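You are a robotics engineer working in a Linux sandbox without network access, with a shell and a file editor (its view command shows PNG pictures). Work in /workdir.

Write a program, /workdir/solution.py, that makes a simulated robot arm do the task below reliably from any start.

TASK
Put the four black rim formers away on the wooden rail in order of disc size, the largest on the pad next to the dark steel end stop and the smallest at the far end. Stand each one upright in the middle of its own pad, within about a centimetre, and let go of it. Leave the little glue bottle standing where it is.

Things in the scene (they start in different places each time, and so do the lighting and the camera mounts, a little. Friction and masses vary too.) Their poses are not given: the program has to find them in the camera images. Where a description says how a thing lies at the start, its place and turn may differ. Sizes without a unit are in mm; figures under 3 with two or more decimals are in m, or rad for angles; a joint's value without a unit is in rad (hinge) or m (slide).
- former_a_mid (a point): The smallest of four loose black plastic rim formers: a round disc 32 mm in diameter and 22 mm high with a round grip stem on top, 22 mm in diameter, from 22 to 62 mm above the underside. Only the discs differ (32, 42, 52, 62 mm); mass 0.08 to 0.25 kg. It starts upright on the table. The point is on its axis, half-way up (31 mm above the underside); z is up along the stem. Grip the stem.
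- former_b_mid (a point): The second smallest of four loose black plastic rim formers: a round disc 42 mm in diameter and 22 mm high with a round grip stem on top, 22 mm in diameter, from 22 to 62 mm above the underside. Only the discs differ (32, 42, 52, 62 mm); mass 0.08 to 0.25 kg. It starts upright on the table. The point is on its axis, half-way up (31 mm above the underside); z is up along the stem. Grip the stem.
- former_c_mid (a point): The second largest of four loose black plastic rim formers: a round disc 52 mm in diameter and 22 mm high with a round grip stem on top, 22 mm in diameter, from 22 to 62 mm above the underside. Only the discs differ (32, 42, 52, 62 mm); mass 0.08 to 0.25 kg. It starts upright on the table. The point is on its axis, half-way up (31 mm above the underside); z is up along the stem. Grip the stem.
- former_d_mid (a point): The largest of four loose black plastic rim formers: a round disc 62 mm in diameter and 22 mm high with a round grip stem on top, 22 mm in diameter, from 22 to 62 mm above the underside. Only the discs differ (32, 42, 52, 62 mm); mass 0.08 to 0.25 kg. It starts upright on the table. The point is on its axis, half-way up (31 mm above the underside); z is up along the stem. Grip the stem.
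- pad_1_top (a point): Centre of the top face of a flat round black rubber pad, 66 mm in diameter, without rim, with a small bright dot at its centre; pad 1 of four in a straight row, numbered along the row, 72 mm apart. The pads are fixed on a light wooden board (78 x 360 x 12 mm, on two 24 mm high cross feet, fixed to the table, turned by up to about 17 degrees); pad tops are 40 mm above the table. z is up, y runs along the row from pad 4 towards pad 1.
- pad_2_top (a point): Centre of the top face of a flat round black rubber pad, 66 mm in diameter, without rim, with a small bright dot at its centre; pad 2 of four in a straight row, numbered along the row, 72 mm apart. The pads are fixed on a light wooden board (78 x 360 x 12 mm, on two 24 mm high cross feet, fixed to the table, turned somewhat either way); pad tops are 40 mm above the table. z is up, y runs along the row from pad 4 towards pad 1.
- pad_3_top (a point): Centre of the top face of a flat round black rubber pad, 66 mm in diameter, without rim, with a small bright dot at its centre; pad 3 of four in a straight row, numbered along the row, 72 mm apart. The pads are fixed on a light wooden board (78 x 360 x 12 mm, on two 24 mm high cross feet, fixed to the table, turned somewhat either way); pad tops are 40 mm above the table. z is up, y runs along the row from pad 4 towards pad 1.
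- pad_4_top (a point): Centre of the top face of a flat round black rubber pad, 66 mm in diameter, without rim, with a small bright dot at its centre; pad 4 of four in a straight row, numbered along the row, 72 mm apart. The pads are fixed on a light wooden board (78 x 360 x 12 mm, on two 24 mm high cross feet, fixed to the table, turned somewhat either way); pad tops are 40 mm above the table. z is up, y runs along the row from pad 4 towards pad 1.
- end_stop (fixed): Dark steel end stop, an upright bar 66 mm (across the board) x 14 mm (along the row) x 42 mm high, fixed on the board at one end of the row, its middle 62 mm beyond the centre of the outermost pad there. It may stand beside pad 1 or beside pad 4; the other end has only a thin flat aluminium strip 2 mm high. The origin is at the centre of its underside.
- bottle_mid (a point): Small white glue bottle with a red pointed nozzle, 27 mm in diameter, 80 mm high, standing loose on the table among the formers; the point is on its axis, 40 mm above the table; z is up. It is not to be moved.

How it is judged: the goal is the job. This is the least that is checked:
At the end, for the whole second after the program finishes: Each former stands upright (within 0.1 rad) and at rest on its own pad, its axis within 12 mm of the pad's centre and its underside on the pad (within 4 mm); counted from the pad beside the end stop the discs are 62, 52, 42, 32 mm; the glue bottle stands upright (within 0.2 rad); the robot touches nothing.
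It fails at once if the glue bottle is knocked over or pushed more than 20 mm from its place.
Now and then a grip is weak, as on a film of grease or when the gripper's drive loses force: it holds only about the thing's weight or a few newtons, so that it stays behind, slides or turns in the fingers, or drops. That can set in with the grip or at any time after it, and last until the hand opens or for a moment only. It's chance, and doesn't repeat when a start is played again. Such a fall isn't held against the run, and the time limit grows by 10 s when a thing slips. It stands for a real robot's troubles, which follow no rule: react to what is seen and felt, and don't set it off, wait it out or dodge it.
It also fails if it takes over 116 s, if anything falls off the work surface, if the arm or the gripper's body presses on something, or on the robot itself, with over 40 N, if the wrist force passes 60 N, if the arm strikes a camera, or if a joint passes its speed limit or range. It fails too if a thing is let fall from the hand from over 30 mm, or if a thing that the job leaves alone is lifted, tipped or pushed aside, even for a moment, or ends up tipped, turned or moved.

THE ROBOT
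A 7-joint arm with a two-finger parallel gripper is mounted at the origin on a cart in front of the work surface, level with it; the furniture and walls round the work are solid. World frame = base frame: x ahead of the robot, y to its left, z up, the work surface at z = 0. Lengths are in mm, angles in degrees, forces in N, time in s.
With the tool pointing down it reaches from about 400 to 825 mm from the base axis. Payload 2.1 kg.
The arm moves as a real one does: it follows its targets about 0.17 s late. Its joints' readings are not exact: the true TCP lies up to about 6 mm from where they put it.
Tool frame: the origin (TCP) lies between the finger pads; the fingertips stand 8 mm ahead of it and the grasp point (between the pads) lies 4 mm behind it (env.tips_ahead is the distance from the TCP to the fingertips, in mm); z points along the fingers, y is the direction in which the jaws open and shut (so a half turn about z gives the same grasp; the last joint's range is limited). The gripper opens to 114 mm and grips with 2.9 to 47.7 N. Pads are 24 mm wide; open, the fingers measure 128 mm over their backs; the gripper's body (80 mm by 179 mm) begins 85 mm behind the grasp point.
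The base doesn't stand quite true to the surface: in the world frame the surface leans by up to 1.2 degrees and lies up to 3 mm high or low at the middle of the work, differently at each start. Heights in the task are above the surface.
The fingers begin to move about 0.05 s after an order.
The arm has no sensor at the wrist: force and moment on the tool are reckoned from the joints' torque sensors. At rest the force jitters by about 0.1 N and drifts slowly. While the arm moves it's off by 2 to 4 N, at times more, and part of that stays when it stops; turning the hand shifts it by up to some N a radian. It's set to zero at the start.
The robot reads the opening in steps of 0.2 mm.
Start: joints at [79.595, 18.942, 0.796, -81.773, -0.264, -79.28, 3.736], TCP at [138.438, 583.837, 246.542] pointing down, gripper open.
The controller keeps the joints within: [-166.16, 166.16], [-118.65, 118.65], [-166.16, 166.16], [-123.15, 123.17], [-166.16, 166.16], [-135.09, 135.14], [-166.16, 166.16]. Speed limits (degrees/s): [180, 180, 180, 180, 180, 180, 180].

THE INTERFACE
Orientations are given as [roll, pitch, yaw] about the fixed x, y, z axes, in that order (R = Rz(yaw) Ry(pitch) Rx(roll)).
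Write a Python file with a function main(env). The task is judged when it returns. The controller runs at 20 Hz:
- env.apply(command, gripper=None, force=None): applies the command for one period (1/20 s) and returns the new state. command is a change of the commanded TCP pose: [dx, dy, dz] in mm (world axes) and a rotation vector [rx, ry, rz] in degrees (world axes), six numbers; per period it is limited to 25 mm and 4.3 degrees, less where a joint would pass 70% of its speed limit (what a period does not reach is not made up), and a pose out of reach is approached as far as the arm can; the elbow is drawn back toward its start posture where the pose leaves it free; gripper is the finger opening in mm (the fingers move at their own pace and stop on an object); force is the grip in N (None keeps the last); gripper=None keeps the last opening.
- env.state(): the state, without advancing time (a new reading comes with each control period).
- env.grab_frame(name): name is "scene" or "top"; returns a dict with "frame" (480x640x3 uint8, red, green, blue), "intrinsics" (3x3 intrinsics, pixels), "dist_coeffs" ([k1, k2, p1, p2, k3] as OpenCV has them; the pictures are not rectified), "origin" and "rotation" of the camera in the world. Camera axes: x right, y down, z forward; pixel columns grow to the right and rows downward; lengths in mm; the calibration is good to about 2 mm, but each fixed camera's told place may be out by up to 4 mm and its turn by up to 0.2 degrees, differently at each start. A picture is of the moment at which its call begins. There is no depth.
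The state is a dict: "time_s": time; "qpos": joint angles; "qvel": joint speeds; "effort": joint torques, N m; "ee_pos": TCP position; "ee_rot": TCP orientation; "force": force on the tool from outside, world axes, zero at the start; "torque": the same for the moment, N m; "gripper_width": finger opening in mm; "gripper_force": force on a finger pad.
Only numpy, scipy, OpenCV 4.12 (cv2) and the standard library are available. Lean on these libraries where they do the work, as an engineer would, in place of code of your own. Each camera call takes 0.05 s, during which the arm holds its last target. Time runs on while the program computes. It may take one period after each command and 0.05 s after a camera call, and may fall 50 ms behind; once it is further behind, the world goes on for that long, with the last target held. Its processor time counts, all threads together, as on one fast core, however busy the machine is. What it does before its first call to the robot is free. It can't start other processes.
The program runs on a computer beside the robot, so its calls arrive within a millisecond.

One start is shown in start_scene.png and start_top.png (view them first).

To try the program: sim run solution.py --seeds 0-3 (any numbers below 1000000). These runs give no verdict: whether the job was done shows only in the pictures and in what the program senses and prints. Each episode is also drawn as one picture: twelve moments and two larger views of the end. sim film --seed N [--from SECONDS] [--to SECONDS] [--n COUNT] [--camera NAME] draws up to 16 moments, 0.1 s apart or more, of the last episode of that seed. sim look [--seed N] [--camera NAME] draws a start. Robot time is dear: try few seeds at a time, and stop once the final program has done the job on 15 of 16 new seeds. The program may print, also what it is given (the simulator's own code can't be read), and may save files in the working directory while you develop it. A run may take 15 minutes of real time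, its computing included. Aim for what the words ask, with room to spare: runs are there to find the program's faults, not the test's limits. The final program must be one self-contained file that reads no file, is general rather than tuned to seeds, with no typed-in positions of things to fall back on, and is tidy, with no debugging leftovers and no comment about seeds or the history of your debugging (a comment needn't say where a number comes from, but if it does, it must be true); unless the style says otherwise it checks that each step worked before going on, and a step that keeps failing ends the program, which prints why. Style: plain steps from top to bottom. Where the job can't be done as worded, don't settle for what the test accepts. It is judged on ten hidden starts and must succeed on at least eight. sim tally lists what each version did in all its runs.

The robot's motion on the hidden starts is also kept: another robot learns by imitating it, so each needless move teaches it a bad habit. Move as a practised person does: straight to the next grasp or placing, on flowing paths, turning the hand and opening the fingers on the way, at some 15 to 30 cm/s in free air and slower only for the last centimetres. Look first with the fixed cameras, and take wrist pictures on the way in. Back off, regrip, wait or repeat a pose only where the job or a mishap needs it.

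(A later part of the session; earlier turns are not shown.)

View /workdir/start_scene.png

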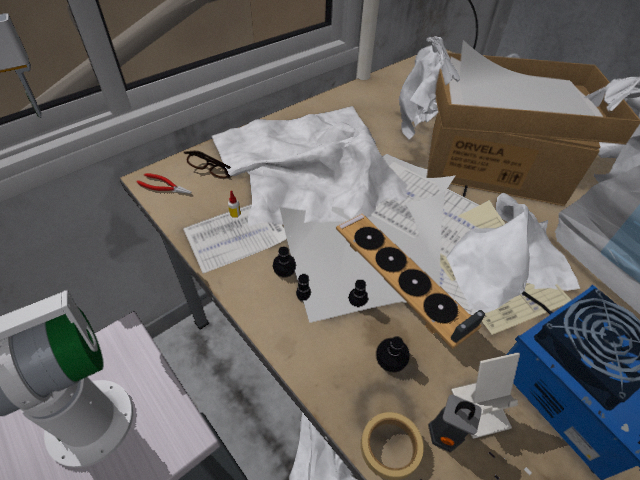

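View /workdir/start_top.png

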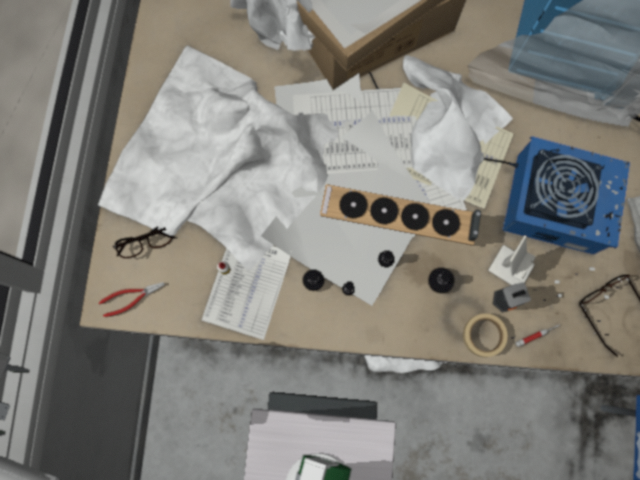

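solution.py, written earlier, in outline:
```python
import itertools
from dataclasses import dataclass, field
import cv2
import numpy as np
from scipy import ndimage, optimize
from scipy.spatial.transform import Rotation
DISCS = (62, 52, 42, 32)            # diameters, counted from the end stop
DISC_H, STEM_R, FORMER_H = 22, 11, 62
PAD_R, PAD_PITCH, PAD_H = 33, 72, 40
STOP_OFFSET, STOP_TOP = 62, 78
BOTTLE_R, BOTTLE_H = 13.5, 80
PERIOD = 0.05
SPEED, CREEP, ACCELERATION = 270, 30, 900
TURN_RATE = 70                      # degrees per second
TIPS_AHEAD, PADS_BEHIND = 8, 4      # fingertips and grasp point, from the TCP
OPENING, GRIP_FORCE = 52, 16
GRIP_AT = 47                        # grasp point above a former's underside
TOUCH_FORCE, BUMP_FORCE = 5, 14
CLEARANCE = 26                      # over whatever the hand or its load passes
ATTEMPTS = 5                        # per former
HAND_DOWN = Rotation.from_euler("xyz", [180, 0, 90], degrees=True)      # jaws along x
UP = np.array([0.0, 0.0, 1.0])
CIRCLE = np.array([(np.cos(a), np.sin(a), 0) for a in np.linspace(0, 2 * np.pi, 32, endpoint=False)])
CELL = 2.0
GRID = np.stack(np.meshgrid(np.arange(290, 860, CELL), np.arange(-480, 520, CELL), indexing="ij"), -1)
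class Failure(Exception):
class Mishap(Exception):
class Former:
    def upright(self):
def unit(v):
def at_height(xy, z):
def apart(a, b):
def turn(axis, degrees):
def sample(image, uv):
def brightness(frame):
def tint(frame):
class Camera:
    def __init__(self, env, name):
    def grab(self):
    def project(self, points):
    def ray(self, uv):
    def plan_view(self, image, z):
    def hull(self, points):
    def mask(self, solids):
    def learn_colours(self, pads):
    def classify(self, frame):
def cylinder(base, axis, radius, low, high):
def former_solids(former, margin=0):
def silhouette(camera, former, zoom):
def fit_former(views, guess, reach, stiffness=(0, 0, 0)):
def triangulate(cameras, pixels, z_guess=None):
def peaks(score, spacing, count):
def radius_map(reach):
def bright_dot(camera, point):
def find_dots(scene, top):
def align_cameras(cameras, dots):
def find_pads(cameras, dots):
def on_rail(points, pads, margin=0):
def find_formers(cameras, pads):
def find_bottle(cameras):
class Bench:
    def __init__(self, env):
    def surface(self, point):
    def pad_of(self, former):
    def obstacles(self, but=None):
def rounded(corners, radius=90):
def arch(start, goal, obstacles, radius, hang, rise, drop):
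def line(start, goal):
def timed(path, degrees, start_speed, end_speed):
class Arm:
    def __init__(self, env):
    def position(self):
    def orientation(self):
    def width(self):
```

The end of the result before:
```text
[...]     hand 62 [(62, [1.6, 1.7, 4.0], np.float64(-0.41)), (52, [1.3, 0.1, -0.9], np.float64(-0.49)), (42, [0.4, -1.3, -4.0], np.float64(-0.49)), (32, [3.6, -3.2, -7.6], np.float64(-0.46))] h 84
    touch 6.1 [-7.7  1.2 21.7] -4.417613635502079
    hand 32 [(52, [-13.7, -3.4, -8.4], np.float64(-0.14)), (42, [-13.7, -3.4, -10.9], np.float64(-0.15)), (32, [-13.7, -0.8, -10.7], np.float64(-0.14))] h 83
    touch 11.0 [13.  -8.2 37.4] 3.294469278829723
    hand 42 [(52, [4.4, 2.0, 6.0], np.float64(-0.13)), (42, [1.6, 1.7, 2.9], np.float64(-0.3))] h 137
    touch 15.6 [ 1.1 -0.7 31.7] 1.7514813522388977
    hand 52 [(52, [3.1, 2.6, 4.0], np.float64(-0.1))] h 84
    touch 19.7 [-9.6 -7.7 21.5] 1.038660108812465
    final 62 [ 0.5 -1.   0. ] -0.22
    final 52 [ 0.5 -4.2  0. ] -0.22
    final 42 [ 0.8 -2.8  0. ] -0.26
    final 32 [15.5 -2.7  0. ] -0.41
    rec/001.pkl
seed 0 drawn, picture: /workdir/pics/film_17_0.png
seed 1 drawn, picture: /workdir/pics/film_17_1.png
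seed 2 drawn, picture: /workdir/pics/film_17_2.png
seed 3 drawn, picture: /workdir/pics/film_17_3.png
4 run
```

```bash
cd /workdir; cat > v3.py <<'E'
import pickle,numpy as np,cv2,sys
from solution import *
class E:
    def __init__(s,p): s.p=p
    def grab_frame(s,n): return [r for m,_,r in s.p if m==n][0]
rows=[]
for fn in (2,3,1):
    log,pics=pickle.load(open('rec/%03d.pkl'%fn,'rb')); b=Bench(E(pics)); row=[]
    for n,st,r in pics[2:7]:
        p=np.array(st['ee_pos']); 
        if len(row)==4: p=b.pads.mean(0)+30*UP; w=75
        else: w=37
        u,v=b.scene.project(p).astype(int)
        row.append(cv2.resize(r['frame'][v-w:v+w,u-w:u+w,::-1],(375,375),interpolation=cv2.INTER_CUBIC))
    rows.append(np.hstack(row))
    cum=np.cumsum([l[0][:3] for l in log],0); pos=np.array([l[2]['ee_pos'] for l in log]); W=np.array([l[2]['gripper_width'] for l in log])
    print(pos[:3].round(1).tolist())
    for i in range(1,len(log)):
        if W[i]<23<W[i-1]: print(i,(pos[i+1]-pos[1]-cum[i+1]).round(1),np.round(log[i][2]['ee_rot'],1))
cv2.imwrite('pics/z.png',np.vstack(rows))
log,_=pickle.load(open('rec/000.pkl','rb'))
for c,k,s in log[-32:]: print(round(s['time_s'],2),s['ee_pos'].round(),s['force'].round(1),round(s['gripper_width'],1),round(s['gripper_force'],1))
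E
python3 v3.py
```

View /workdir/pics/z.png

View /workdir/pics/film_17_0.png

```text
[[135.6, 586.0, 243.9], [135.9, 585.9, 243.9], [135.7, 586.0, 243.9]]
55 [ 2.3 -1.8  2.7] [180.   -0.   89.9]
173 [ 2.4 -2.3  3. ] [180.   -0.   89.7]
290 [ 2.6 -2.   3. ] [ 1.799e+02 -1.000e-01  8.970e+01]
396 [ 2.3 -2.7  3. ] [ 1.799e+02 -1.000e-01  8.960e+01]
[[137.4, 583.7, 242.0], [137.5, 583.7, 242.0], [137.5, 583.7, 242.0]]
56 [0.5 0.2 4.8] [180.   -0.3  90. ]
170 [0.9 0.1 4.7] [180.   -0.3  89.8]
267 [ 0.8 -0.   4.7] [180.   -0.3  89.8]
357 [ 0.8 -0.1  4.9] [180.   -0.3  89.7]
[[137.0, 585.3, 246.2], [136.6, 585.4, 246.2], [136.9, 585.4, 246.2]]
56 [ 1.2 -1.7  0.9] [179.8   0.2  89.8]
158 [ 2.2 -1.   1.1] [179.7   0.2  90. ]
257 [ 2.3 -2.4  1.1] [179.7   0.2  89.8]
349 [ 1.7 -0.5  1.1] [1.798e+02 1.000e-01 9.000e+01]
7.59 [480. -25. 160.] [-1.9  0.6 -0.5] 52.0 0.0
7.64 [473. -18. 155.] [-1.6  0.5 -0. ] 52.0 0.0
7.69 [467. -12. 148.] [-1.9  0.6  0.3] 52.0 0.0
7.74 [462.  -7. 141.] [-2.2  1.1  0.4] 52.0 0.0
7.79 [458.  -3. 132.] [-1.9  1.  -0.3] 52.0 0.0
7.84 [454.   1. 123.] [-2.2  0.6  1.3] 52.0 0.0
7.89 [452.   3. 112.] [-2.1  0.8  0.3] 52.0 0.0
7.94 [451.   5. 101.] [-3.3 -0.   0. ] 52.0 0.0
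7.99 [449.   6.  89.] [-2.7  0.1 -0.1] 52.0 0.0
8.04 [449.   6.  79.] [-1.5  1.4 -0.2] 52.0 0.0
8.09 [448.   7.  70.] [-2.3  1.4  0.1] 52.0 0.0
8.14 [448.   7.  62.] [-2.8  0.8  0.1] 52.0 0.0
8.19 [447.   7.  57.] [-2.3 -0.   0. ] 52.0 0.0
8.24 [447.   8.  53.] [-3.2 -0.3  0.4] 52.0 0.0
8.29 [447.   8.  50.] [-3.   0.1  0.8] 52.0 0.0
8.34 [447.   8.  48.] [-3.  -0.2  1.5] 52.0 0.0
8.39 [447.   8.  47.] [-3.2 -0.   0.7] 49.2 0.0
8.44 [446.   8.  46.] [-3.2  0.2  0.7] 43.7 0.0
8.49 [446.   8.  46.] [-2.2  0.2  0.6] 37.3 0.0
8.54 [446.   8.  45.] [-3.5  0.9  0.8] 30.8 0.3
8.59 [445.   8.  45.] [-2.9  0.7  0.6] 24.1 0.2
8.64 [446.   8.  45.] [-3.   0.6  2.7] 21.6 16.0
8.69 [446.   8.  45.] [-3.1  0.7  3.6] 21.6 16.0
8.74 [446.   8.  45.] [-3.1  0.6  4.2] 21.6 16.0
8.79 [446.   8.  45.] [-2.8  0.7  3.7] 21.6 16.0
8.84 [445.   8.  45.] [-2.3  0.7  0.3] 21.6 13.8
8.89 [445.   8.  45.] [-2.6  0.9 -1.9] 21.6 13.2
8.94 [444.   8.  48.] [-3.4  0.1 -2.5] 21.6 13.1
8.99 [442.   8.  53.] [-2.5  0.4 -2.3] 21.6 13.1
9.04 [442.   8.  60.] [-3.6  0.4 -3.6] 21.4 13.1
9.09 [444.   7.  69.] [-3.5  0.8 -2.6] 21.0 13.1
9.14 [448.   6.  79.] [-2.6  1.1 -1.3] 10.4 0.0
```

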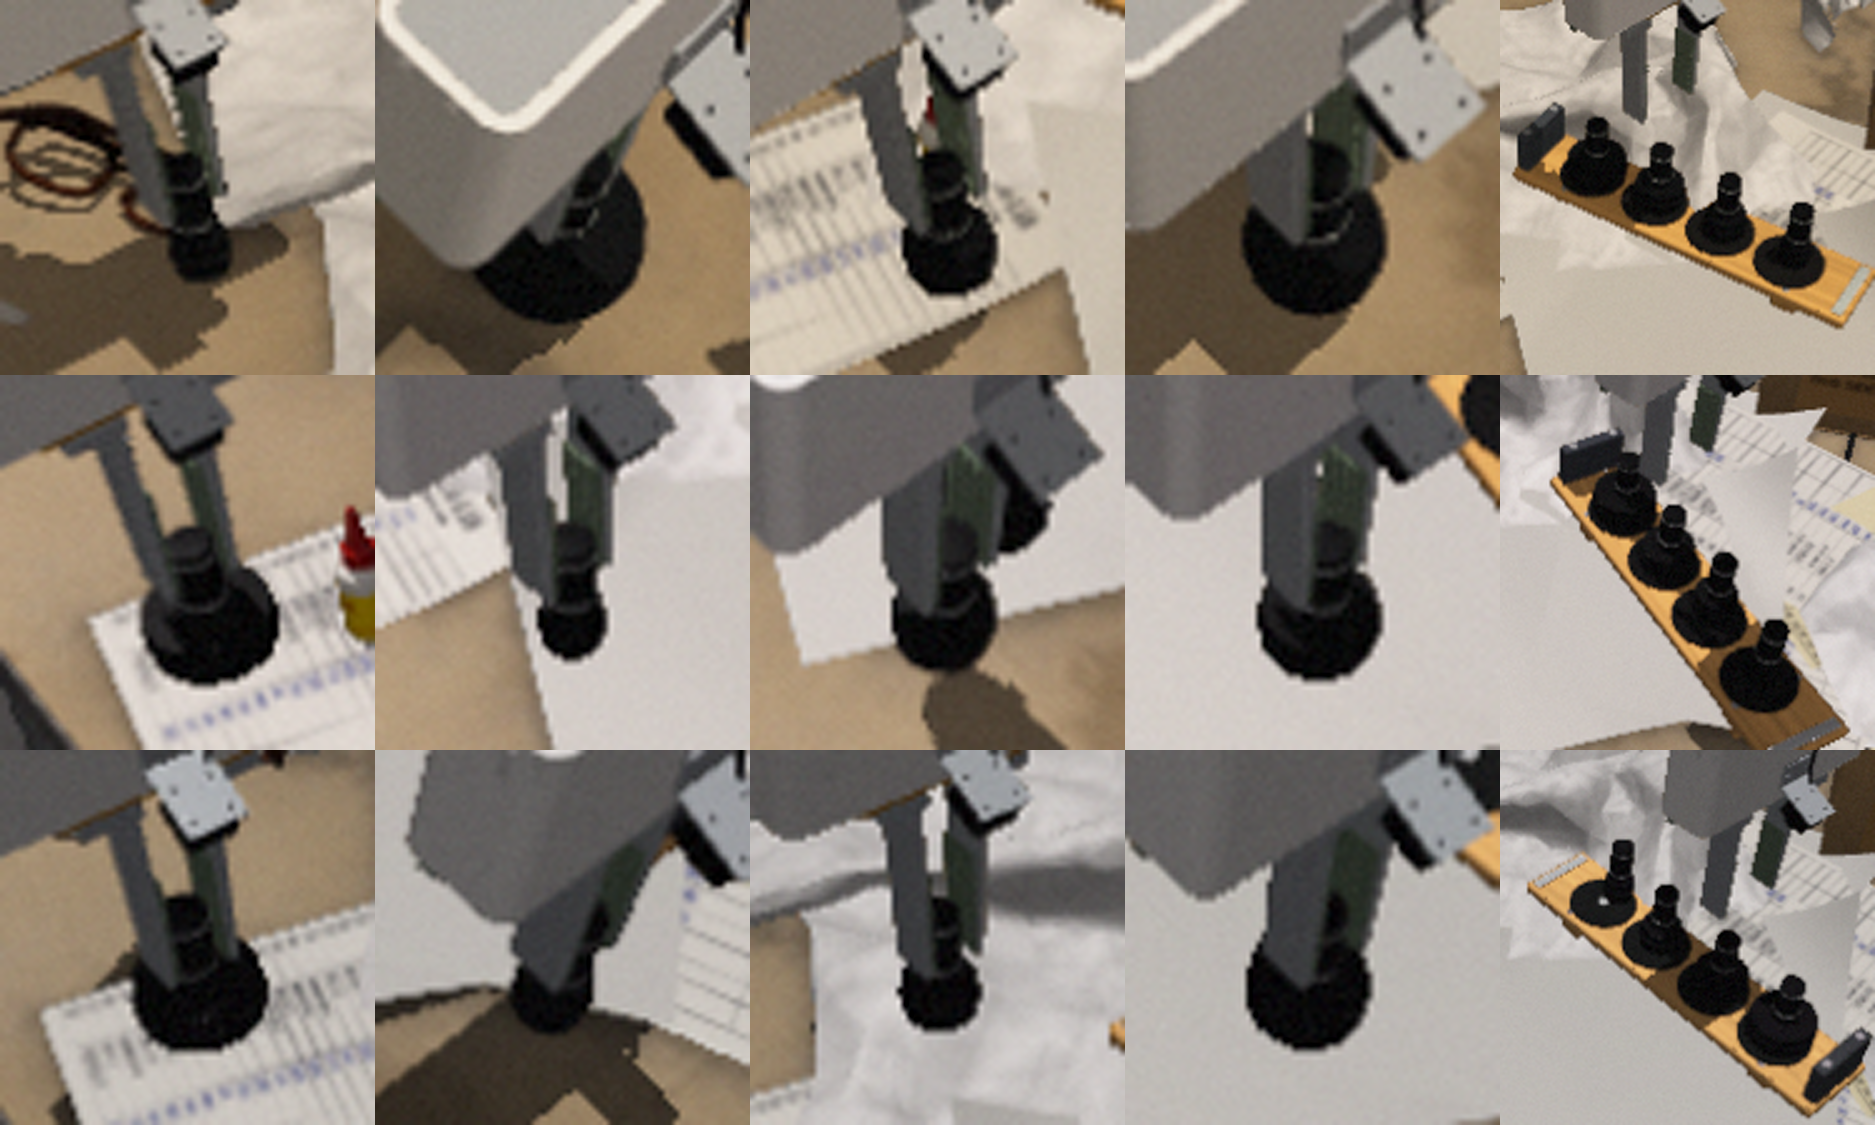

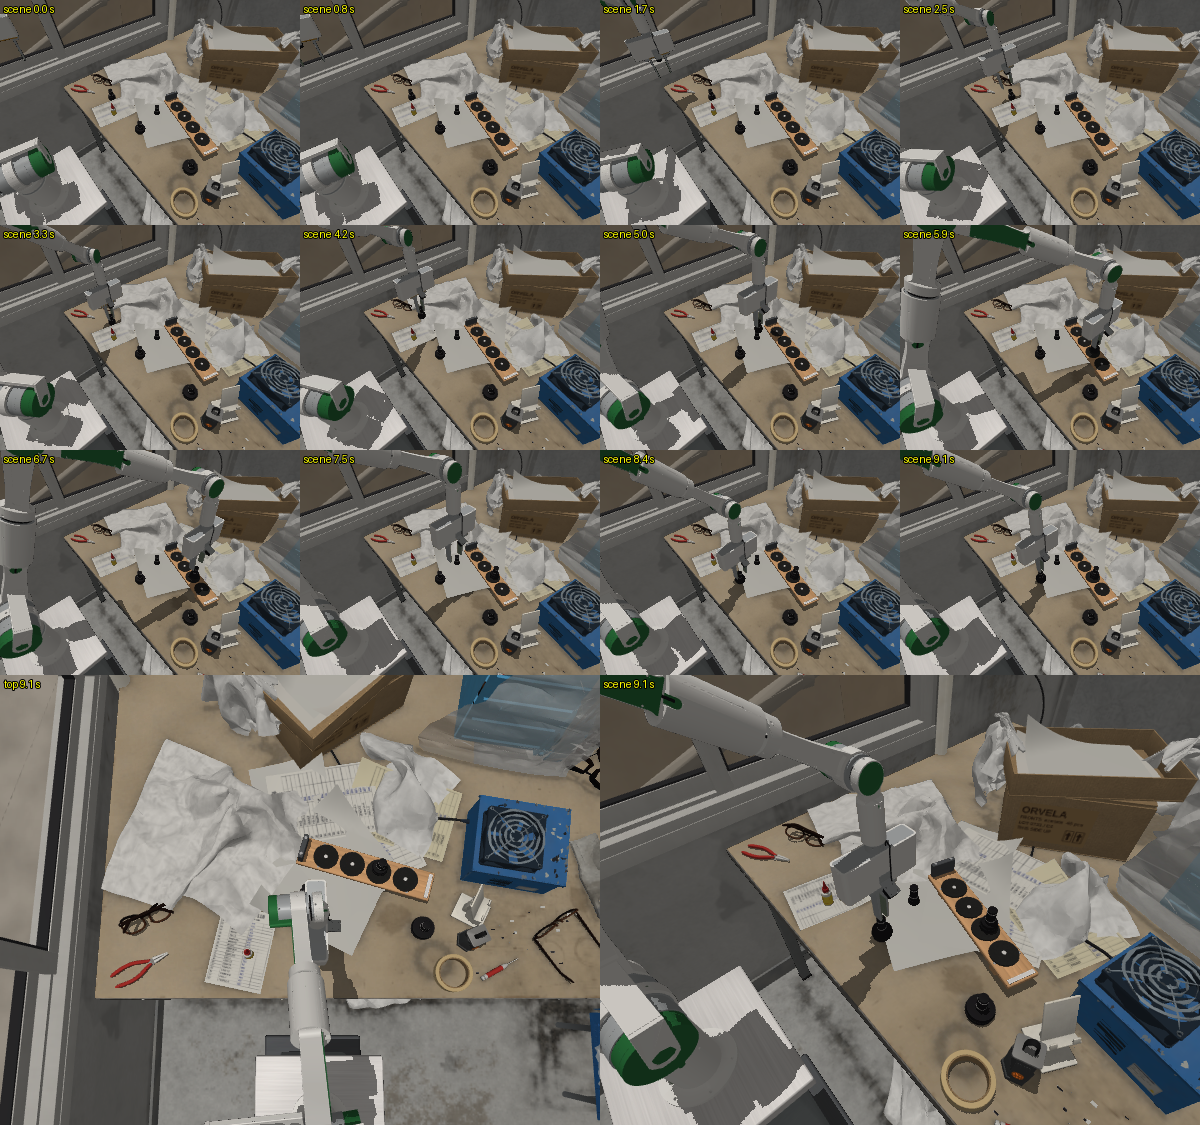

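```bash
cd /workdir; cat > e.py <<'E'
import pickle,numpy as np,cv2,sys,time
from solution import *
class E:
    def __init__(s,p): s.p=p
    def grab_frame(s,n): return [r for m,_,r in s.p if m==n][0]
def solids(self):
    jaw = self.width / 2 + 10
    boxes = [((-14, 14), (-jaw, jaw), (-95, TIPS_AHEAD)), ((-40, 40), (-90, 90), (-200, -89)),
             ((-65, -30), (-25, 25), (-130, -75)), ((-50, 50), (-50, 50), (-400, -200))]
    return [self.position + self.orientation.apply(list(itertools.product(*box))) for box in boxes]
Arm.solids=solids
def edge_map(frame):
    image = cv2.GaussianBlur(brightness(frame), None, 0.7)
    scale = 0.3 / (cv2.dilate(image, np.ones((5, 5))) + 10)
    return cv2.Sobel(image, -1, 1, 0) * scale, cv2.Sobel(image, -1, 0, 1) * scale
def contour(camera, former, hidden):
    solids = former_solids(former)
    points, normals = [], []
    for solid, other in (solids, solids[::-1]):
        hull = camera.hull(solid); hull=np.vstack([hull,hull[:1]])
        along = np.r_[0, np.cumsum(np.linalg.norm(np.diff(hull, axis=0), axis=1))]
        p = np.stack([np.interp(np.arange(0, along[-1], 1.5), along, hull[:, i]) for i in range(2)], 1)
        d = np.roll(p, -1, 0) - np.roll(p, 1, 0)
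        keep = sample(np.maximum(hidden, camera.mask([other])), p) < 0.5
        points.append(p[keep]); normals.append((d[:, ::-1] * [1, -1] / np.linalg.norm(d, axis=1, keepdims=True))[keep])
    return np.vstack(points), np.vstack(normals)
def fit_edges(camera, edges, hidden, guess, reach, stiffness):
    points, normals = contour(camera, guess, hidden)
    middle, shift = guess.base + 20 * guess.axis, np.zeros(3)
    for span, count in ((np.array(reach), 15), (np.array(reach) / 7, 5)):
        steps = [np.linspace(-s, s, count if s else 1) for s in span]
        shifts = shift + np.stack(np.meshgrid(*steps), -1).reshape(-1, 3)
        uv = points + (camera.project(middle + shifts) - camera.project(middle))[:, None]
        match = np.maximum(sample(edges[0], uv) * normals[:, 0] + sample(edges[1], uv) * normals[:, 1], 0).mean(1)
        best = (match - shifts ** 2 @ stiffness).argmax()
        shift = shifts[best]
    return shift, match[best], points
rows=[]
for fn in (2,3,1):
    log,pics=pickle.load(open('rec/%03d.pkl'%fn,'rb')); b=Bench(E(pics)); row=[]; c=b.scene
    W=np.array([l[2]['gripper_width'] for l in log]); G=[log[i+2][2]['ee_pos'] for i in range(1,len(log)) if W[i]<23<W[i-1]]
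    arm=Arm.__new__(Arm); print()
    for g,(n,st,r) in zip(G,pics[2:6]):
        arm.state=st; f=min(b.formers,key=lambda f:apart(f.base,g)); base=f.base+arm.position-g
        t=time.time(); ed=edge_map(r['frame']); hid=c.mask(arm.solids())
        fits=[fit_edges(c,ed,hid,Former(D,base),(12,0,12),(1e-3,0,1e-3)) for D in DISCS]
        print(f.disc,(f.base-g)[:2].round(1),[(s.round(1).tolist(),round(float(m),2),len(p)) for s,m,p in fits],round(time.time()-t,3))
        s,m,p=fits[DISCS.index(f.disc)]; p=p+c.project(base+s)-c.project(base)
        u,v=c.project(base+30*UP).astype(int); w=30
        im=cv2.resize(r['frame'][v-w:v+w,u-w:u+w,::-1],(360,360),interpolation=cv2.INTER_CUBIC)
        for q in p: cv2.circle(im,tuple(((q-[u-w,v-w]+.5)*6).astype(int).tolist()),1,(0,255,0),-1)
        row.append(im)
    n,arm.state,r=pics[6]; ed=edge_map(r['frame'])
    for f in b.formers: f.base=b.pad_of(f)
    u,v=c.project(b.pads.mean(0)+30*UP).astype(int); w=60
    im=cv2.resize(r['frame'][v-w:v+w,u-w:u+w,::-1],(360,360),interpolation=cv2.INTER_CUBIC)
    for f in b.formers:
        hid=np.maximum(c.mask(arm.solids()+[s for o in b.formers if o is not f for s in former_solids(o,2)]),c.mask([p+(PAD_R+3)*CIRCLE for p in b.pads]))
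        s,m,p=fit_edges(c,ed,hid,f,(16,16,0),(3e-4,3e-4,0)); print('  final',f.disc,s.round(1),round(m,2),len(p))
        for q in p+c.project(f.base+s)-c.project(f.base): cv2.circle(im,tuple(((q-[u-w,v-w]+.5)*3).astype(int).tolist()),1,(0,255,0),-1)
    rows.append(np.hstack(row+[im]))
cv2.imwrite('pics/z.png',np.vstack(rows))
E
python3 e.py
```

View /workdir/pics/z.png

```text

32 [-2.3  1.8] [([9.4, 0.0, 7.7], 0.2, 40), ([11.1, 0.0, 3.4], 0.32, 34), ([6.9, 0.0, 1.7], 0.32, 29), ([0.0, 0.0, 2.6], 0.45, 23)] 0.019
62 [-2.4  2.3] [([4.3, 0.0, 2.6], 0.63, 18), ([0.9, 0.0, -7.7], 0.36, 9), ([-13.7, 0.0, -13.7], nan, 0), ([-13.7, 0.0, -13.7], nan, 0)] 0.014
42 [-2.6  2. ] [([12.0, 0.0, 6.9], 0.26, 44), ([7.7, 0.0, 5.1], 0.36, 38), ([2.6, 0.0, 3.4], 0.64, 30), ([0.0, 0.0, -1.7], 0.53, 25)] 0.014
52 [-2.3  2.6] [([6.9, 0.0, 8.6], 0.4, 28), ([4.3, 0.0, 1.7], 0.65, 26), ([4.3, 0.0, -9.4], 0.53, 23), ([-3.4, 0.0, -6.0], 0.34, 20)] 0.011
  final 62 [ 1.1 -6.9  0. ] 0.6 32
  final 52 [ 2.3 -3.4  0. ] 0.63 27
  final 42 [ 1.1 -4.6  0. ] 0.68 24
  final 32 [ 2.3 -2.3  0. ] 0.66 20

62 [-0.5 -0.2] [([0.9, 0.0, 4.3], 0.55, 44), ([0.9, 0.0, -0.9], 0.57, 36), ([6.9, 0.0, -6.0], 0.49, 30), ([1.7, 0.0, -10.3], 0.34, 24)] 0.017
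32 [-0.9 -0.1] [([0.9, 0.0, 0.0], 0.02, 45), ([-0.9, 0.0, 0.0], 0.02, 38), ([8.6, 0.0, 6.0], 0.31, 32), ([1.7, 0.0, 6.9], 0.56, 26)] 0.015
42 [-0.8  0.1] [([-1.7, 0.0, -0.9], 0.02, 40), ([9.4, 0.0, 6.0], 0.28, 37), ([1.7, 0.0, 9.4], 0.53, 34), ([1.7, 0.0, 0.9], 0.48, 24)] 0.015
52 [-0.8  0.1] [([9.4, 0.0, 6.9], 0.34, 45), ([2.6, 0.0, 6.9], 0.59, 39), ([2.6, 0.0, 0.0], 0.54, 33), ([-4.3, 0.0, 0.9], 0.38, 26)] 0.015
  final 62 [ 0.  -2.3  0. ] 0.43 21
  final 52 [-2.3 -2.3  0. ] 0.66 17
  final 42 [5.7 1.1 0. ] 0.69 24
  final 32 [ 0.  -1.1  0. ] 0.66 20

62 [-1.2  1.7] [([1.7, 0.0, 6.0], 0.61, 41), ([1.7, 0.0, 0.0], 0.56, 34), ([-5.1, 0.0, -0.9], 0.42, 29), ([-8.6, 0.0, -3.4], 0.36, 22)] 0.019
32 [-2.2  1. ] [([0.0, 0.0, -0.9], 0.03, 45), ([-0.9, 0.0, -0.9], 0.02, 38), ([-5.1, 0.0, 0.9], 0.14, 31), ([3.4, 0.0, 5.1], 0.48, 22)] 0.018
42 [-2.3  2.3] [([11.1, 0.0, 6.0], 0.29, 39), ([6.9, 0.0, 5.1], 0.39, 33), ([0.9, 0.0, 4.3], 0.59, 28), ([-0.9, 0.0, 0.0], 0.62, 22)] 0.017
52 [-1.7  0.5] [([9.4, 0.0, 6.0], 0.35, 41), ([2.6, 0.0, 7.7], 0.61, 36), ([2.6, 0.0, -0.9], 0.58, 31), ([-2.6, 0.0, -1.7], 0.37, 24)] 0.015
  final 62 [ 1.1 -1.1  0. ] 0.63 30
  final 52 [ 0.  -3.4  0. ] 0.66 26
  final 42 [ 0.  -2.3  0. ] 0.69 24
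  final 32 [14.9 -3.4  0. ] 0.7 22
/workdir/e.py:34: RuntimeWarning: Mean of empty slice.
  match = np.maximum(sample(edges[0], uv) * normals[:, 0] + sample(edges[1], uv) * normals[:, 1], 0).mean(1)
numpy/_core/_methods.py:136: RuntimeWarning: invalid value encountered in divide
  ret = um.true_divide(
```

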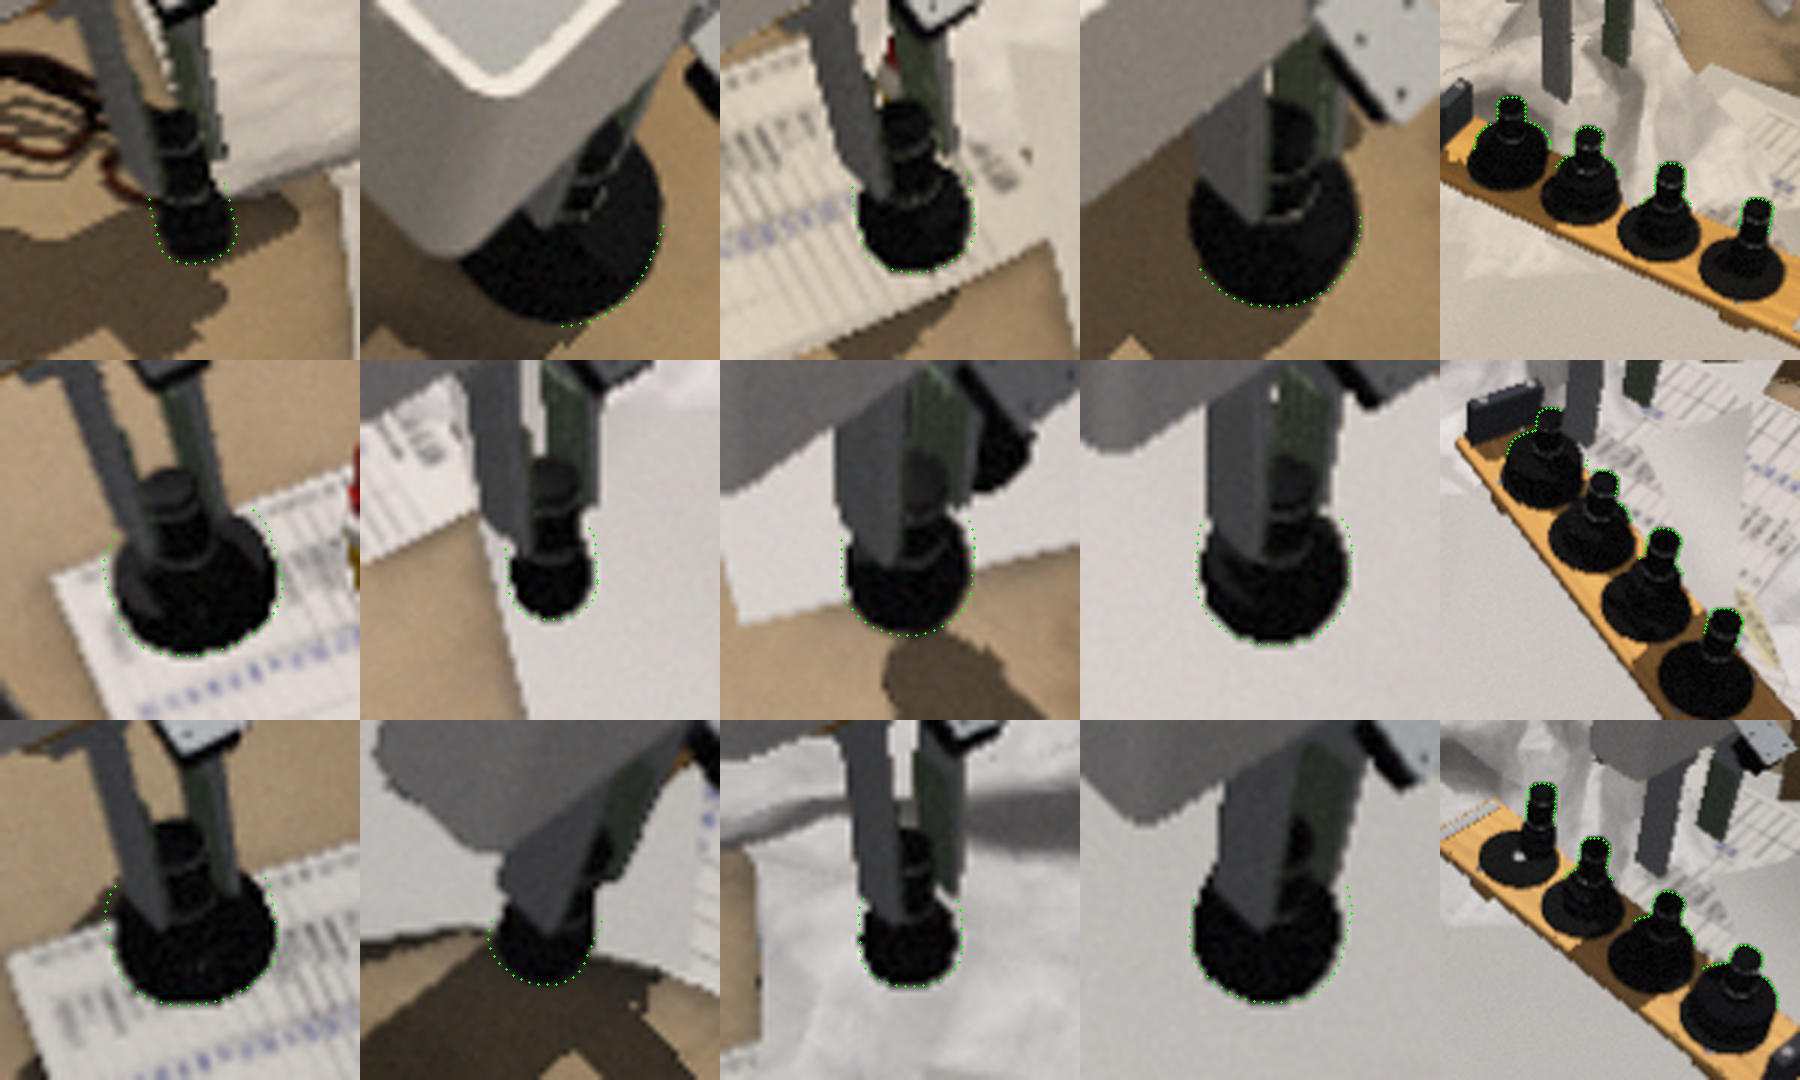

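```bash
cd /workdir; for sh in 0.4 0.8; do sed "s/    return np.vstack(points), np.vstack(normals)/    return np.vstack(points)-$sh*np.vstack(normals), np.vstack(normals)/" e.py > e2.py; python3 e2.py 2>/dev/null; done
python3 - <<'E'
import pickle,numpy as np
for fn in (1,2,3):
    log,pics=pickle.load(open('/workdir/rec/%03d.pkl'%fn,'rb'))
    F=np.array([l[2]['force'] for l in log]); P=np.array([F[i]-np.median(F[max(0,i-11):i-2],0) for i in range(4,len(F))])
    z=np.array([l[2]['ee_pos'][2] for l in log])[4:]; W=np.array([l[2]['gripper_width'] for l in log])[4:]
    m=(z>95)&(W<23); print('held',np.sort(P[m,2])[-4:].round(1),'all',np.sort(np.linalg.norm(P[z>95],axis=1))[-4:].round(1))
    i=np.where((W[:-1]<23)&(W[1:]>23))[0][1]
    for j in range(i-12,i+4): print('  ',z[j].round(1),P[j].round(1),W[j].round(1))
    from solution import tint,brightness
    f=pics[3][2]['frame']; b=brightness(f)[150:450,200:480]; t=tint(f)[150:450,200:480]
    print(np.histogram2d(b.ravel(),t.ravel(),[[0,20,35,50,65,80,100],np.arange(-.2,.55,.05)])[0].astype(int))
E
```

```text

32 [-2.3  1.8] [([9.4, 0.0, 6.9], 0.22, 40), ([10.3, 0.0, 2.6], 0.32, 34), ([6.0, 0.0, 0.9], 0.33, 29), ([0.0, 0.0, 1.7], 0.51, 23)] 0.019
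62 [-2.4  2.3] [([6.0, 0.0, 0.0], 0.64, 18), ([-1.7, 0.0, -5.1], 0.29, 9), ([-13.7, 0.0, -13.7], nan, 0), ([-13.7, 0.0, -13.7], nan, 0)] 0.014
42 [-2.6  2. ] [([12.0, 0.0, 6.0], 0.29, 44), ([6.9, 0.0, 4.3], 0.37, 38), ([2.6, 0.0, 1.7], 0.7, 30), ([-1.7, 0.0, -0.9], 0.49, 25)] 0.019
52 [-2.3  2.6] [([5.1, 0.0, 9.4], 0.44, 28), ([4.3, 0.0, 0.0], 0.66, 26), ([2.6, 0.0, -8.6], 0.46, 23), ([-3.4, 0.0, -6.9], 0.34, 20)] 0.015
  final 62 [ 2.3 -4.6  0. ] 0.61 32
  final 52 [ 3.4 -2.3  0. ] 0.65 27
  final 42 [ 2.3 -3.4  0. ] 0.7 24
  final 32 [ 3.4 -2.3  0. ] 0.69 20

62 [-0.5 -0.2] [([0.9, 0.0, 3.4], 0.63, 44), ([-1.7, 0.0, -0.9], 0.52, 36), ([2.6, 0.0, -7.7], 0.43, 30), ([-0.0, 0.0, -11.1], 0.33, 24)] 0.019
32 [-0.9 -0.1] [([0.0, 0.0, 0.0], 0.02, 45), ([12.9, 0.0, 5.1], 0.25, 38), ([7.7, 0.0, 5.1], 0.32, 32), ([0.9, 0.0, 6.0], 0.66, 26)] 0.02
42 [-0.8  0.1] [([-0.9, 0.0, -0.9], 0.01, 40), ([8.6, 0.0, 6.0], 0.29, 37), ([1.7, 0.0, 7.7], 0.59, 34), ([0.9, 0.0, 0.0], 0.44, 24)] 0.021
52 [-0.8  0.1] [([9.4, 0.0, 5.1], 0.36, 45), ([2.6, 0.0, 5.1], 0.66, 39), ([1.7, 0.0, -0.9], 0.49, 33), ([-4.3, 0.0, -0.9], 0.36, 26)] 0.022
  final 62 [ 0.  -1.1  0. ] 0.46 21
  final 52 [-1.1 -2.3  0. ] 0.67 17
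  final 42 [6.9 2.3 0. ] 0.71 24
  final 32 [-0.  -1.1  0. ] 0.69 20

62 [-1.2  1.7] [([1.7, 0.0, 4.3], 0.66, 41), ([2.6, 0.0, -1.7], 0.51, 34), ([-6.0, 0.0, -1.7], 0.41, 29), ([-9.4, 0.0, -4.3], 0.36, 22)] 0.018
32 [-2.2  1. ] [([0.0, 0.0, -0.9], 0.02, 45), ([-0.9, 0.0, -0.9], 0.02, 38), ([-4.3, 0.0, 1.7], 0.16, 31), ([4.3, 0.0, 3.4], 0.51, 22)] 0.015
42 [-2.3  2.3] [([10.3, 0.0, 5.1], 0.3, 39), ([6.0, 0.0, 4.3], 0.41, 33), ([0.0, 0.0, 3.4], 0.68, 28), ([-1.7, 0.0, -0.9], 0.55, 22)] 0.017
52 [-1.7  0.5] [([8.6, 0.0, 6.0], 0.37, 41), ([1.7, 0.0, 6.9], 0.69, 36), ([2.6, 0.0, -1.7], 0.52, 31), ([-4.3, 0.0, -0.9], 0.36, 24)] 0.019
  final 62 [ 2.3 -1.1  0. ] 0.66 30
  final 52 [ 1.1 -3.4  0. ] 0.68 26
  final 42 [ 2.3 -1.1  0. ] 0.72 24
  final 32 [16.  -2.3  0. ] 0.71 22

32 [-2.3  1.8] [([12.0, 0.0, 5.1], 0.28, 40), ([9.4, 0.0, 2.6], 0.32, 34), ([5.1, 0.0, 0.0], 0.34, 29), ([0.0, 0.0, 0.9], 0.53, 23)] 0.017
62 [-2.4  2.3] [([6.9, 0.0, -2.6], 0.63, 18), ([-1.7, 0.0, -5.1], 0.26, 9), ([-13.7, 0.0, -13.7], nan, 0), ([-13.7, 0.0, -13.7], nan, 0)] 0.012
42 [-2.6  2. ] [([11.1, 0.0, 5.1], 0.31, 44), ([6.0, 0.0, 4.3], 0.39, 38), ([1.7, 0.0, 0.9], 0.73, 30), ([-2.6, 0.0, -1.7], 0.46, 25)] 0.015
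52 [-2.3  2.6] [([3.4, 0.0, 10.3], 0.5, 28), ([4.3, 0.0, -1.7], 0.66, 26), ([0.9, 0.0, -6.0], 0.38, 23), ([-3.4, 0.0, -8.6], 0.34, 20)] 0.014
  final 62 [ 3.4 -3.4  0. ] 0.62 32
  final 52 [ 4.6 -1.1  0. ] 0.65 27
  final 42 [ 3.4 -2.3  0. ] 0.68 24
  final 32 [ 4.6 -1.1  0. ] 0.68 20

62 [-0.5 -0.2] [([0.9, 0.0, 1.7], 0.69, 44), ([-2.6, 0.0, -1.7], 0.51, 36), ([3.4, 0.0, -8.6], 0.44, 30), ([-0.9, 0.0, -12.0], 0.32, 24)] 0.011
32 [-0.9 -0.1] [([0.0, 0.0, 0.0], 0.02, 45), ([12.0, 0.0, 5.1], 0.26, 38), ([6.9, 0.0, 5.1], 0.34, 32), ([0.9, 0.0, 5.1], 0.73, 26)] 0.01
42 [-0.8  0.1] [([12.9, 0.0, 6.0], 0.26, 40), ([6.9, 0.0, 6.9], 0.3, 37), ([1.7, 0.0, 6.9], 0.65, 34), ([0.9, 0.0, -1.7], 0.4, 24)] 0.011
52 [-0.8  0.1] [([8.6, 0.0, 5.1], 0.38, 45), ([3.4, 0.0, 3.4], 0.72, 39), ([0.0, 0.0, -0.9], 0.44, 33), ([-2.6, 0.0, -4.3], 0.35, 26)] 0.01
  final 62 [1.1 0.  0. ] 0.47 21
  final 52 [ 0.  -2.3  0. ] 0.67 17
  final 42 [8.  2.3 0. ] 0.7 24
  final 32 [2.3 0.  0. ] 0.7 20

62 [-1.2  1.7] [([1.7, 0.0, 3.4], 0.68, 41), ([-2.6, 0.0, -0.9], 0.48, 34), ([-6.9, 0.0, -1.7], 0.4, 29), ([-10.3, 0.0, -5.1], 0.36, 22)] 0.012
32 [-2.2  1. ] [([-0.9, 0.0, 0.0], 0.02, 45), ([-5.1, 0.0, -0.9], 0.05, 38), ([-3.4, 0.0, 3.4], 0.19, 31), ([4.3, 0.0, 1.7], 0.52, 22)] 0.011
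42 [-2.3  2.3] [([9.4, 0.0, 5.1], 0.32, 39), ([5.1, 0.0, 3.4], 0.42, 33), ([0.0, 0.0, 1.7], 0.72, 28), ([-3.4, 0.0, -0.9], 0.52, 22)] 0.011
52 [-1.7  0.5] [([7.7, 0.0, 5.1], 0.38, 41), ([1.7, 0.0, 5.1], 0.73, 36), ([1.7, 0.0, -2.6], 0.48, 31), ([-6.0, 0.0, -0.0], 0.36, 24)] 0.011
  final 62 [3.4 0.  0. ] 0.67 30
  final 52 [ 2.3 -2.3  0. ] 0.67 26
  final 42 [3.4 0.  0. ] 0.7 24
  final 32 [17.1 -1.1  0. ] 0.66 22
held [1.7 1.8 2.  2.3] all [2.7 2.7 2.9 2.9]
   102.8 [-1.3  0.3  0.7] 21.6
   100.5 [-0.3  0.3  1.3] 21.6
   98.5 [-0.1  0.3  0.6] 21.6
   96.6 [0.3 0.1 0.6] 21.6
   94.9 [ 0.9 -0.4  0.3] 21.6
   93.2 [ 1.1 -0.5 -0.1] 21.6
   91.6 [ 0.8 -0.5  0.4] 21.6
   90.0 [ 0.7 -0.2  0.6] 21.6
   88.4 [ 0.9 -0.4  1. ] 21.6
   86.8 [-0.1  0.   1. ] 21.6
   86.6 [-0.4  0.9  6.5] 21.6
   86.5 [-0.6  1.1  9.3] 21.6
   86.5 [-0.6  0.9  9. ] 21.6
   85.4 [0.2 0.4 0.6] 24.5
   85.4 [-0.2  0.3  1. ] 30.0
   85.2 [-0.1 -0.3  0.2] 36.3
[[  28   58  138  110  200   89   54   39   24   24   14    5    4    0]
 [  18   80  353  679  869  158   18   20   26   32   19    8    4    0]
 [ 132  233  148  246  574  275   67  169  202  147   13    8    7    3]
 [   5    7  131  401  246   83   19  244 2087  896   74  222   49   16]
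 [   0    2   60  159  342  264   19   17  479  247   45   49   34   17]
 [   0    0    4  100 5040  792   63   25   60  109   28   24   66   67]]
held [2.  2.  2.2 3. ] all [3.4 4.2 5.2 5.5]
   100.1 [0.7 0.1 0.1] 21.6
   97.6 [ 0.3 -0.3  1.2] 21.6
   95.7 [0.2 0.4 0.8] 21.6
   93.9 [ 0.3  0.5 -0.1] 21.6
   92.0 [-0.   1.   0.4] 21.6
   90.1 [-0.5  0.5  0.5] 21.6
   88.2 [-0.5 -0.2  0.8] 21.6
   86.4 [-0.8 -0.2  0.3] 21.6
   84.6 [-0.6 -0.3  1. ] 21.6
   83.0 [-0.4  0.3  1.4] 21.6
   82.5 [-1.5  0.7  7.3] 21.6
   82.4 [-2.6  0.5 11.2] 21.6
   82.4 [-2.   0.4 10.9] 21.6
   81.6 [-0.3  0.6  2.3] 24.5
   82.3 [-0.3 -0.1  2.9] 30.0
   81.7 [-0.7  0.1  0.2] 36.3
[[  40  118  248  209  508  279  156   68   28   22   12    6    4    0]
 [   1    6   33  136  528  607  548  132   31   34   31   11    8    2]
 [  45   79   44   34  108  219  306   60   40   45   19   16   34   30]
 [ 145  452  305   50   43  155  198   23  106  424  106   24   70  163]
 [   7   45   37  139  101  161  194   48   26  413 1522  138  136  189]
 [  39   92   16   13  223  707 1370  219   31  236 1970   76   89  159]]
held [1.5 1.7 1.9 2. ] all [2.8 2.8 3.3 4.3]
   106.4 [1.  1.  1.4] 21.6
   101.2 [ 0.3  0.2 -0.1] 21.6
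   97.6 [-0.2 -0.4  0.7] 21.6
   95.3 [-1.  -1.2  0.4] 21.6
   93.4 [-1.2 -0.8 -0. ] 21.6
   91.6 [ 0.  -1.8 -0.2] 21.6
   89.5 [ 0.4 -0.5  0.8] 21.6
   87.5 [-0.1 -1.1  0.9] 21.6
   85.7 [0.7 0.2 0.9] 21.6
   83.9 [0.2 0.6 1.4] 21.6
   83.5 [0.2 1.9 7.1] 21.6
   83.5 [-0.9  2.2 11.3] 21.6
   83.5 [-0.9  2.7 12. ] 21.6
   82.6 [-0.  -0.4  0.2] 24.5
   83.1 [-0.4 -0.4  1.4] 30.0
   83.4 [-0.5 -0.4  0.6] 36.3
[[  55  119  207  210  422  231   95   54   30   16   12   15    7    0]
 [   9   94  371  742 1220  307   60   29   26   16   19    3    9    2]
 [   0   19   46  121  444  349   70   38   41   40   22   25   35   12]
 [   0   30   36  111  278  171   13   64  317  384  119  274  262  145]
 [   0   47   61  479  261  220   19   11  581 3055  290  256  283  572]
 [   1  178  128  302 1455 1151   72   21   74  489   63   34   80  100]]
```

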